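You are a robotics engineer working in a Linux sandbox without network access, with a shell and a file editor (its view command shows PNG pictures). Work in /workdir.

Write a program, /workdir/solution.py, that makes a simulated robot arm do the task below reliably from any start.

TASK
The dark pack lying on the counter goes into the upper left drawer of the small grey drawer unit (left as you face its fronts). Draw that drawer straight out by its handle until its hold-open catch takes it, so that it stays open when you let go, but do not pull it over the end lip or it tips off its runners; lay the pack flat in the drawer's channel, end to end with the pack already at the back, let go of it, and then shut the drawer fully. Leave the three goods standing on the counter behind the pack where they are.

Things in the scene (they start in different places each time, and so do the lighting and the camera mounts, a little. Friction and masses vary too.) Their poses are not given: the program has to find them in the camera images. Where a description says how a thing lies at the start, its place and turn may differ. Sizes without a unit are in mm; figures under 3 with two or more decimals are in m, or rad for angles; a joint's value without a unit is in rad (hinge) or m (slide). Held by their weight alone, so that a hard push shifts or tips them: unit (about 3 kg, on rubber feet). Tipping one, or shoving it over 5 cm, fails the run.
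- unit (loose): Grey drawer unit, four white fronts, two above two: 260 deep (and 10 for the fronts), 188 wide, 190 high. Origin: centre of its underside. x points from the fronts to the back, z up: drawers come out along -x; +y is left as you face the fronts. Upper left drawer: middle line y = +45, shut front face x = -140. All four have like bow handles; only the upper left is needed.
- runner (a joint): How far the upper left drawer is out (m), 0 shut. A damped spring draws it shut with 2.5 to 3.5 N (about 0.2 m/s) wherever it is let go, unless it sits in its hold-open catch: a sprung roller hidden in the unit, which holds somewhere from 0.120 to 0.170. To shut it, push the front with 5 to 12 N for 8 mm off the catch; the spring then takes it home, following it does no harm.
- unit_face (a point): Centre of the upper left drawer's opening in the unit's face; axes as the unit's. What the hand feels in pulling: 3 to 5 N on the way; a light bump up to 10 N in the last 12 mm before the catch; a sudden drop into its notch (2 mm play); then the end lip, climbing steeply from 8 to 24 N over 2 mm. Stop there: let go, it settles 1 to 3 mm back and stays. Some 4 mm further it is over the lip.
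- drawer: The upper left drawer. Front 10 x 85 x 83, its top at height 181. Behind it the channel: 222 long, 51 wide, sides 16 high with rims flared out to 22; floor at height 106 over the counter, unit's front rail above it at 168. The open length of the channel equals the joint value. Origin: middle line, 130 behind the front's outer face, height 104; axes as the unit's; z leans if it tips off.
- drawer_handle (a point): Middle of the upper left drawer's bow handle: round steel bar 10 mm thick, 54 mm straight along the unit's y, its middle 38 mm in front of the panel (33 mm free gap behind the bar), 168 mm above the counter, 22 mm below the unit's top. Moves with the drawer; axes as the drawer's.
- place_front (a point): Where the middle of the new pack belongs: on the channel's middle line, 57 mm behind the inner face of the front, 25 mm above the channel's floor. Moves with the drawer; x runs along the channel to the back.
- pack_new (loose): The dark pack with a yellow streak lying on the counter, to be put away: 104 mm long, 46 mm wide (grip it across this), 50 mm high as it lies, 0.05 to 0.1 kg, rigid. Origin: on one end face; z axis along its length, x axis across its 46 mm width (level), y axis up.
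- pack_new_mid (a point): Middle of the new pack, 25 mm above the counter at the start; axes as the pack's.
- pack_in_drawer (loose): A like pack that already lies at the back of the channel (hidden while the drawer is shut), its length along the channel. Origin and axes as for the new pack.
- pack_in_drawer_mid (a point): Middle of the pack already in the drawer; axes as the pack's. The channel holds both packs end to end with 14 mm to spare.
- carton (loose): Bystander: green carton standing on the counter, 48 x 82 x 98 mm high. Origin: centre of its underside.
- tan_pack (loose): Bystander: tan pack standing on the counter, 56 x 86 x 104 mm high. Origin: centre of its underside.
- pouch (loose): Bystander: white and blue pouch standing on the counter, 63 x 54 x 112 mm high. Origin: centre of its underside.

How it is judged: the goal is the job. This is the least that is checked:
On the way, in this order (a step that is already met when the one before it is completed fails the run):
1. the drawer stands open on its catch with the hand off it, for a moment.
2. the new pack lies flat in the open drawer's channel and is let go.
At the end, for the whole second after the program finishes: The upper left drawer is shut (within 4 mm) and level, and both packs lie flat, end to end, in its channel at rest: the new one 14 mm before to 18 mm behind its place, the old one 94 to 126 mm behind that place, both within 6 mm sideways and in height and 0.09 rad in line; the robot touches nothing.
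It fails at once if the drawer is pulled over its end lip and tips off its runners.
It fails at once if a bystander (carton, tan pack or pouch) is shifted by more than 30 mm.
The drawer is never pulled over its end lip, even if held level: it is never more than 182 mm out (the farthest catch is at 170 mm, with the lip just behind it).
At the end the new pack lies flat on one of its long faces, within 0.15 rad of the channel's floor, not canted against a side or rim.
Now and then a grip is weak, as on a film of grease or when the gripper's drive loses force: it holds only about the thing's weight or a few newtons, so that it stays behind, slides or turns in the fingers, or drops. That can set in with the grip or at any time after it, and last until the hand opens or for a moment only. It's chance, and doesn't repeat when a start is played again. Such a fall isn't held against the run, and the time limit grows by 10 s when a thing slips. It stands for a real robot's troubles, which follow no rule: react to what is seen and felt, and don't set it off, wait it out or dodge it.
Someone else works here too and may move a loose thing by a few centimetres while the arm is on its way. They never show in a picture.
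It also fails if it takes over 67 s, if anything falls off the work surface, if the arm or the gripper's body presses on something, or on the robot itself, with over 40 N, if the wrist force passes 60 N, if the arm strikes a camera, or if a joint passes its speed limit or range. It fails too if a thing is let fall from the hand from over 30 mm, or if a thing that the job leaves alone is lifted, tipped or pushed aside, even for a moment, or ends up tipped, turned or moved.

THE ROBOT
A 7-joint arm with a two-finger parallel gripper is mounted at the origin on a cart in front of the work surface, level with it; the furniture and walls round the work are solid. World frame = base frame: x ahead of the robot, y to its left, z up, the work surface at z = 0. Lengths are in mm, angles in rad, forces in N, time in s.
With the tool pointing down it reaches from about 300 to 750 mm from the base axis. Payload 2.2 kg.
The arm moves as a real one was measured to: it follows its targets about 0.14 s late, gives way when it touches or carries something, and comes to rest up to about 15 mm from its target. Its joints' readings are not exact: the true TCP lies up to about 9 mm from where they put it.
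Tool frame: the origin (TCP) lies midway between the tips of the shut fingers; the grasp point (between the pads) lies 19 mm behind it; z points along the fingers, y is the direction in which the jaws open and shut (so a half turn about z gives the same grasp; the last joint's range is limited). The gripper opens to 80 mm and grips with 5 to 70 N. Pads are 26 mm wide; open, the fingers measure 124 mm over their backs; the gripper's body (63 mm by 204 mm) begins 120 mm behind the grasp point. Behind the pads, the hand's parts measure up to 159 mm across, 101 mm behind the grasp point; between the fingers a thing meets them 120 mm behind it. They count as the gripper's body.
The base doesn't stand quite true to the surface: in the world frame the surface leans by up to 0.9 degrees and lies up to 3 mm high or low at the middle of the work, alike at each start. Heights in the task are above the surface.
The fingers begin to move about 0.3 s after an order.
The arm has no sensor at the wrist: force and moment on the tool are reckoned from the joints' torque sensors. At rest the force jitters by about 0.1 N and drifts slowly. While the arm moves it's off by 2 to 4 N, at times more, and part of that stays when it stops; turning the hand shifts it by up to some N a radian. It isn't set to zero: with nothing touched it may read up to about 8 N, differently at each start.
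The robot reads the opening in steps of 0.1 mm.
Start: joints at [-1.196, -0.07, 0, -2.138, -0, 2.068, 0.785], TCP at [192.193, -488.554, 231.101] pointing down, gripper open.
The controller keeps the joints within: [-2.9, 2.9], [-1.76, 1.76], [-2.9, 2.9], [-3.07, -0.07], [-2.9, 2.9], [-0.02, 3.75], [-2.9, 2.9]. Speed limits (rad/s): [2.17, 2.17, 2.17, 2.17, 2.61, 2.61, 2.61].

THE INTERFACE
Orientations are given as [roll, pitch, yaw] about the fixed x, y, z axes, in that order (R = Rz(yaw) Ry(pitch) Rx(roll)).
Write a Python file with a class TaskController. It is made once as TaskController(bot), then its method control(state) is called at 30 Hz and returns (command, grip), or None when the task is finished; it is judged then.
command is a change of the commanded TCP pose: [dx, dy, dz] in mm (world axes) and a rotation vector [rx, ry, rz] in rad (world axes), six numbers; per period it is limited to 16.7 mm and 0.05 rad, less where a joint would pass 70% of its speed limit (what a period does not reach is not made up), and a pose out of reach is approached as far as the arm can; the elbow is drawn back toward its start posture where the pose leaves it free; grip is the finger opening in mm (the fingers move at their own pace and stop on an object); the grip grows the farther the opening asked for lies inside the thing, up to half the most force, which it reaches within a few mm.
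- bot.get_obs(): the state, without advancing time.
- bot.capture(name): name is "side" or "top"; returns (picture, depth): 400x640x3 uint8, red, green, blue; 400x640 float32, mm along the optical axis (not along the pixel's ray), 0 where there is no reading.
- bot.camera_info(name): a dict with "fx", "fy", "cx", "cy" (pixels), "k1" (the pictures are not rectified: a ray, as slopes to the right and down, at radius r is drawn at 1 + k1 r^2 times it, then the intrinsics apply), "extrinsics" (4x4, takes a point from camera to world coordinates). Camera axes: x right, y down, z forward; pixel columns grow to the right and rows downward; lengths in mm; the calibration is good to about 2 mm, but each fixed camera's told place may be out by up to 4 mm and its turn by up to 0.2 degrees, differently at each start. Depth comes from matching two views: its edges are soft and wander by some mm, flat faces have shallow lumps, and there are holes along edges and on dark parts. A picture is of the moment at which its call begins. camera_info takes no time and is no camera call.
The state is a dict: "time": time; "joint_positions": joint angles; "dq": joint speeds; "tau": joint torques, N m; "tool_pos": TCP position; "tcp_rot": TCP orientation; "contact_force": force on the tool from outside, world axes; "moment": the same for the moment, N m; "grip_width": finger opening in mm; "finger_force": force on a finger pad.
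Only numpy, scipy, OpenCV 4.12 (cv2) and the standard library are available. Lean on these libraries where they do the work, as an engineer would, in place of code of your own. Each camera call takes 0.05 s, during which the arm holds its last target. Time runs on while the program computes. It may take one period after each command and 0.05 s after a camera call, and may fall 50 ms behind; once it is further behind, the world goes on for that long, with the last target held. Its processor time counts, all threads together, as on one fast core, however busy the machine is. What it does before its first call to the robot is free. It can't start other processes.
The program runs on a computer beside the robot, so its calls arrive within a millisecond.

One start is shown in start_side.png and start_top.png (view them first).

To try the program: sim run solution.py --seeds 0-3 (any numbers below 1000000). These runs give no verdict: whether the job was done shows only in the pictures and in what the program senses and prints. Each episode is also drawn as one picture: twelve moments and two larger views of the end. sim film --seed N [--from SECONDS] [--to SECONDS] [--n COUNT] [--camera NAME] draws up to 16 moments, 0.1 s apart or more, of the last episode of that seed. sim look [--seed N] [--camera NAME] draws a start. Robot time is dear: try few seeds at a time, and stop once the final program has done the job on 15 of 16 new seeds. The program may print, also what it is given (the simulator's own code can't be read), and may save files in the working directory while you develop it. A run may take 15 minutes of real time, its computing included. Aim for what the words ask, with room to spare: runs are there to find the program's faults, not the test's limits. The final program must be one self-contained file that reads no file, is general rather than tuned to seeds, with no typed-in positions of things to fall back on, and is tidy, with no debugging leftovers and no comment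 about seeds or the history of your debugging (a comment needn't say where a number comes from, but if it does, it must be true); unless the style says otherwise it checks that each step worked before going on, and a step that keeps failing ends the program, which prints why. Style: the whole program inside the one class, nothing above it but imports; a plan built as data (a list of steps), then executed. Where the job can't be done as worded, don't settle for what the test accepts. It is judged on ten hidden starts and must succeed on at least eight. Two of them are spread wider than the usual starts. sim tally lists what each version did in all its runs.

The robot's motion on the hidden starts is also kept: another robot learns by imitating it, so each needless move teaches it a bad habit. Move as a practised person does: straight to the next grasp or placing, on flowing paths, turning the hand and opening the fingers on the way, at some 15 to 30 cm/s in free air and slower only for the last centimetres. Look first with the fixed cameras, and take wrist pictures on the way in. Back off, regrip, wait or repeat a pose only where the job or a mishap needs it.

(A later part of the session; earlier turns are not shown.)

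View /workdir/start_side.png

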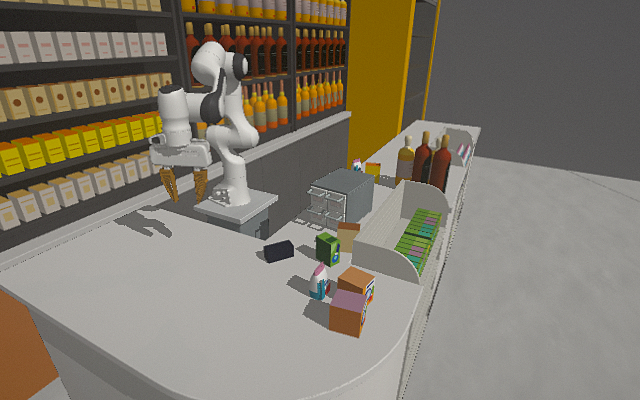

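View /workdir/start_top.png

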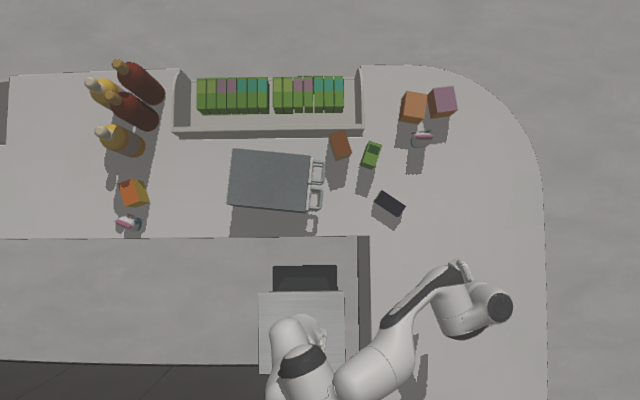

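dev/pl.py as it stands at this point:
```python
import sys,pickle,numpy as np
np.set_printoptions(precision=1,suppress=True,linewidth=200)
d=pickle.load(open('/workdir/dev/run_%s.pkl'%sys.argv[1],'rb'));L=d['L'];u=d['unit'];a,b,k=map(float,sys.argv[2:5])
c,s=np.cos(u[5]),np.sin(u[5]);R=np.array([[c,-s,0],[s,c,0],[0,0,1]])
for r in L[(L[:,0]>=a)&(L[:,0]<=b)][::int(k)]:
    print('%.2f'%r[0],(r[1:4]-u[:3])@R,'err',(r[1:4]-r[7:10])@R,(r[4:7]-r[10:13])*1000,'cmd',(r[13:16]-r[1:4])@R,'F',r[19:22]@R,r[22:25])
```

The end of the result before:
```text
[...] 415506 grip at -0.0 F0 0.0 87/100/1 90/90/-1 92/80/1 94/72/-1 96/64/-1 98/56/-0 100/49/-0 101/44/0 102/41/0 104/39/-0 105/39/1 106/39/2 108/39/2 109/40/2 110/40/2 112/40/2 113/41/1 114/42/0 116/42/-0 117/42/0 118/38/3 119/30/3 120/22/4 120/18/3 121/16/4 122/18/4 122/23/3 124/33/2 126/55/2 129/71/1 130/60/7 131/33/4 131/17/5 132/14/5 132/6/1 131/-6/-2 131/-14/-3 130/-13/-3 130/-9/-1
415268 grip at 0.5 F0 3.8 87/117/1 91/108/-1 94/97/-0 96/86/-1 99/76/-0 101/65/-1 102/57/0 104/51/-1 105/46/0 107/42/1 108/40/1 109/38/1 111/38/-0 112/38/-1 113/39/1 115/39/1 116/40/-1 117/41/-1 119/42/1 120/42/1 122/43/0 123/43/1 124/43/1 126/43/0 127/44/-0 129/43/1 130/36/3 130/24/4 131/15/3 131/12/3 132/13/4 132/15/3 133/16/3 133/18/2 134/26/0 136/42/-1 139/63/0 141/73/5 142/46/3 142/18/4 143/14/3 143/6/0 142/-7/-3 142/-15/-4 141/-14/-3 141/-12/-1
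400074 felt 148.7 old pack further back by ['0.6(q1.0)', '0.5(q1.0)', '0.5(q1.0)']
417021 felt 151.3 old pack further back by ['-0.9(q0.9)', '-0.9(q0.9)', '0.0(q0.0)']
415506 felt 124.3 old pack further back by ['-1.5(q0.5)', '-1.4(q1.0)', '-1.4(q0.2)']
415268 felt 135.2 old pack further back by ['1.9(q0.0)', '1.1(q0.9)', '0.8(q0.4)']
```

```bash
cd /workdir/dev; cat > sp.py <<'E'
import sys,pickle,numpy as np,cv2
rows=[]
for k in sys.argv[1:]:
    d=pickle.load(open('/workdir/dev/run_%s.pkl'%k,'rb'));L=d['L'][1:];t=L[:,0];im=np.full((400,1900,3),255,np.uint8);sx=1900/max(23,t[-1])
    v=np.linalg.norm(np.gradient(L[:,1:4],t,axis=0),axis=1)
    for y in(100,200,300): cv2.line(im,(0,399-y),(1900,399-y),(220,220,220))
    for s in range(int(t[-1])+1): cv2.putText(im,str(s),(int(s*sx),395),0,.4,(0,0,0))
    for y,c in((v,(0,0,0)),(L[:,3],(255,0,0)),(L[:,22]*2,(0,160,0)),(200+L[:,6]*60,(0,140,255)),(330+(L[:,21]-L[0,21])*4,(0,0,255))): cv2.polylines(im,[np.c_[t*sx,399-y].astype(np.int32)],0,c)
    for s,n in d['ev']: cv2.putText(im,n,(int(s*sx),15),0,.5,(0,0,0))
    rows.append(im)
cv2.imwrite('/workdir/dev/d.png',np.vstack(rows))
E
python3 sp.py 400074 417021 415506
```

View /workdir/dev/d.png

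View /workdir/pics/film_33_4.png

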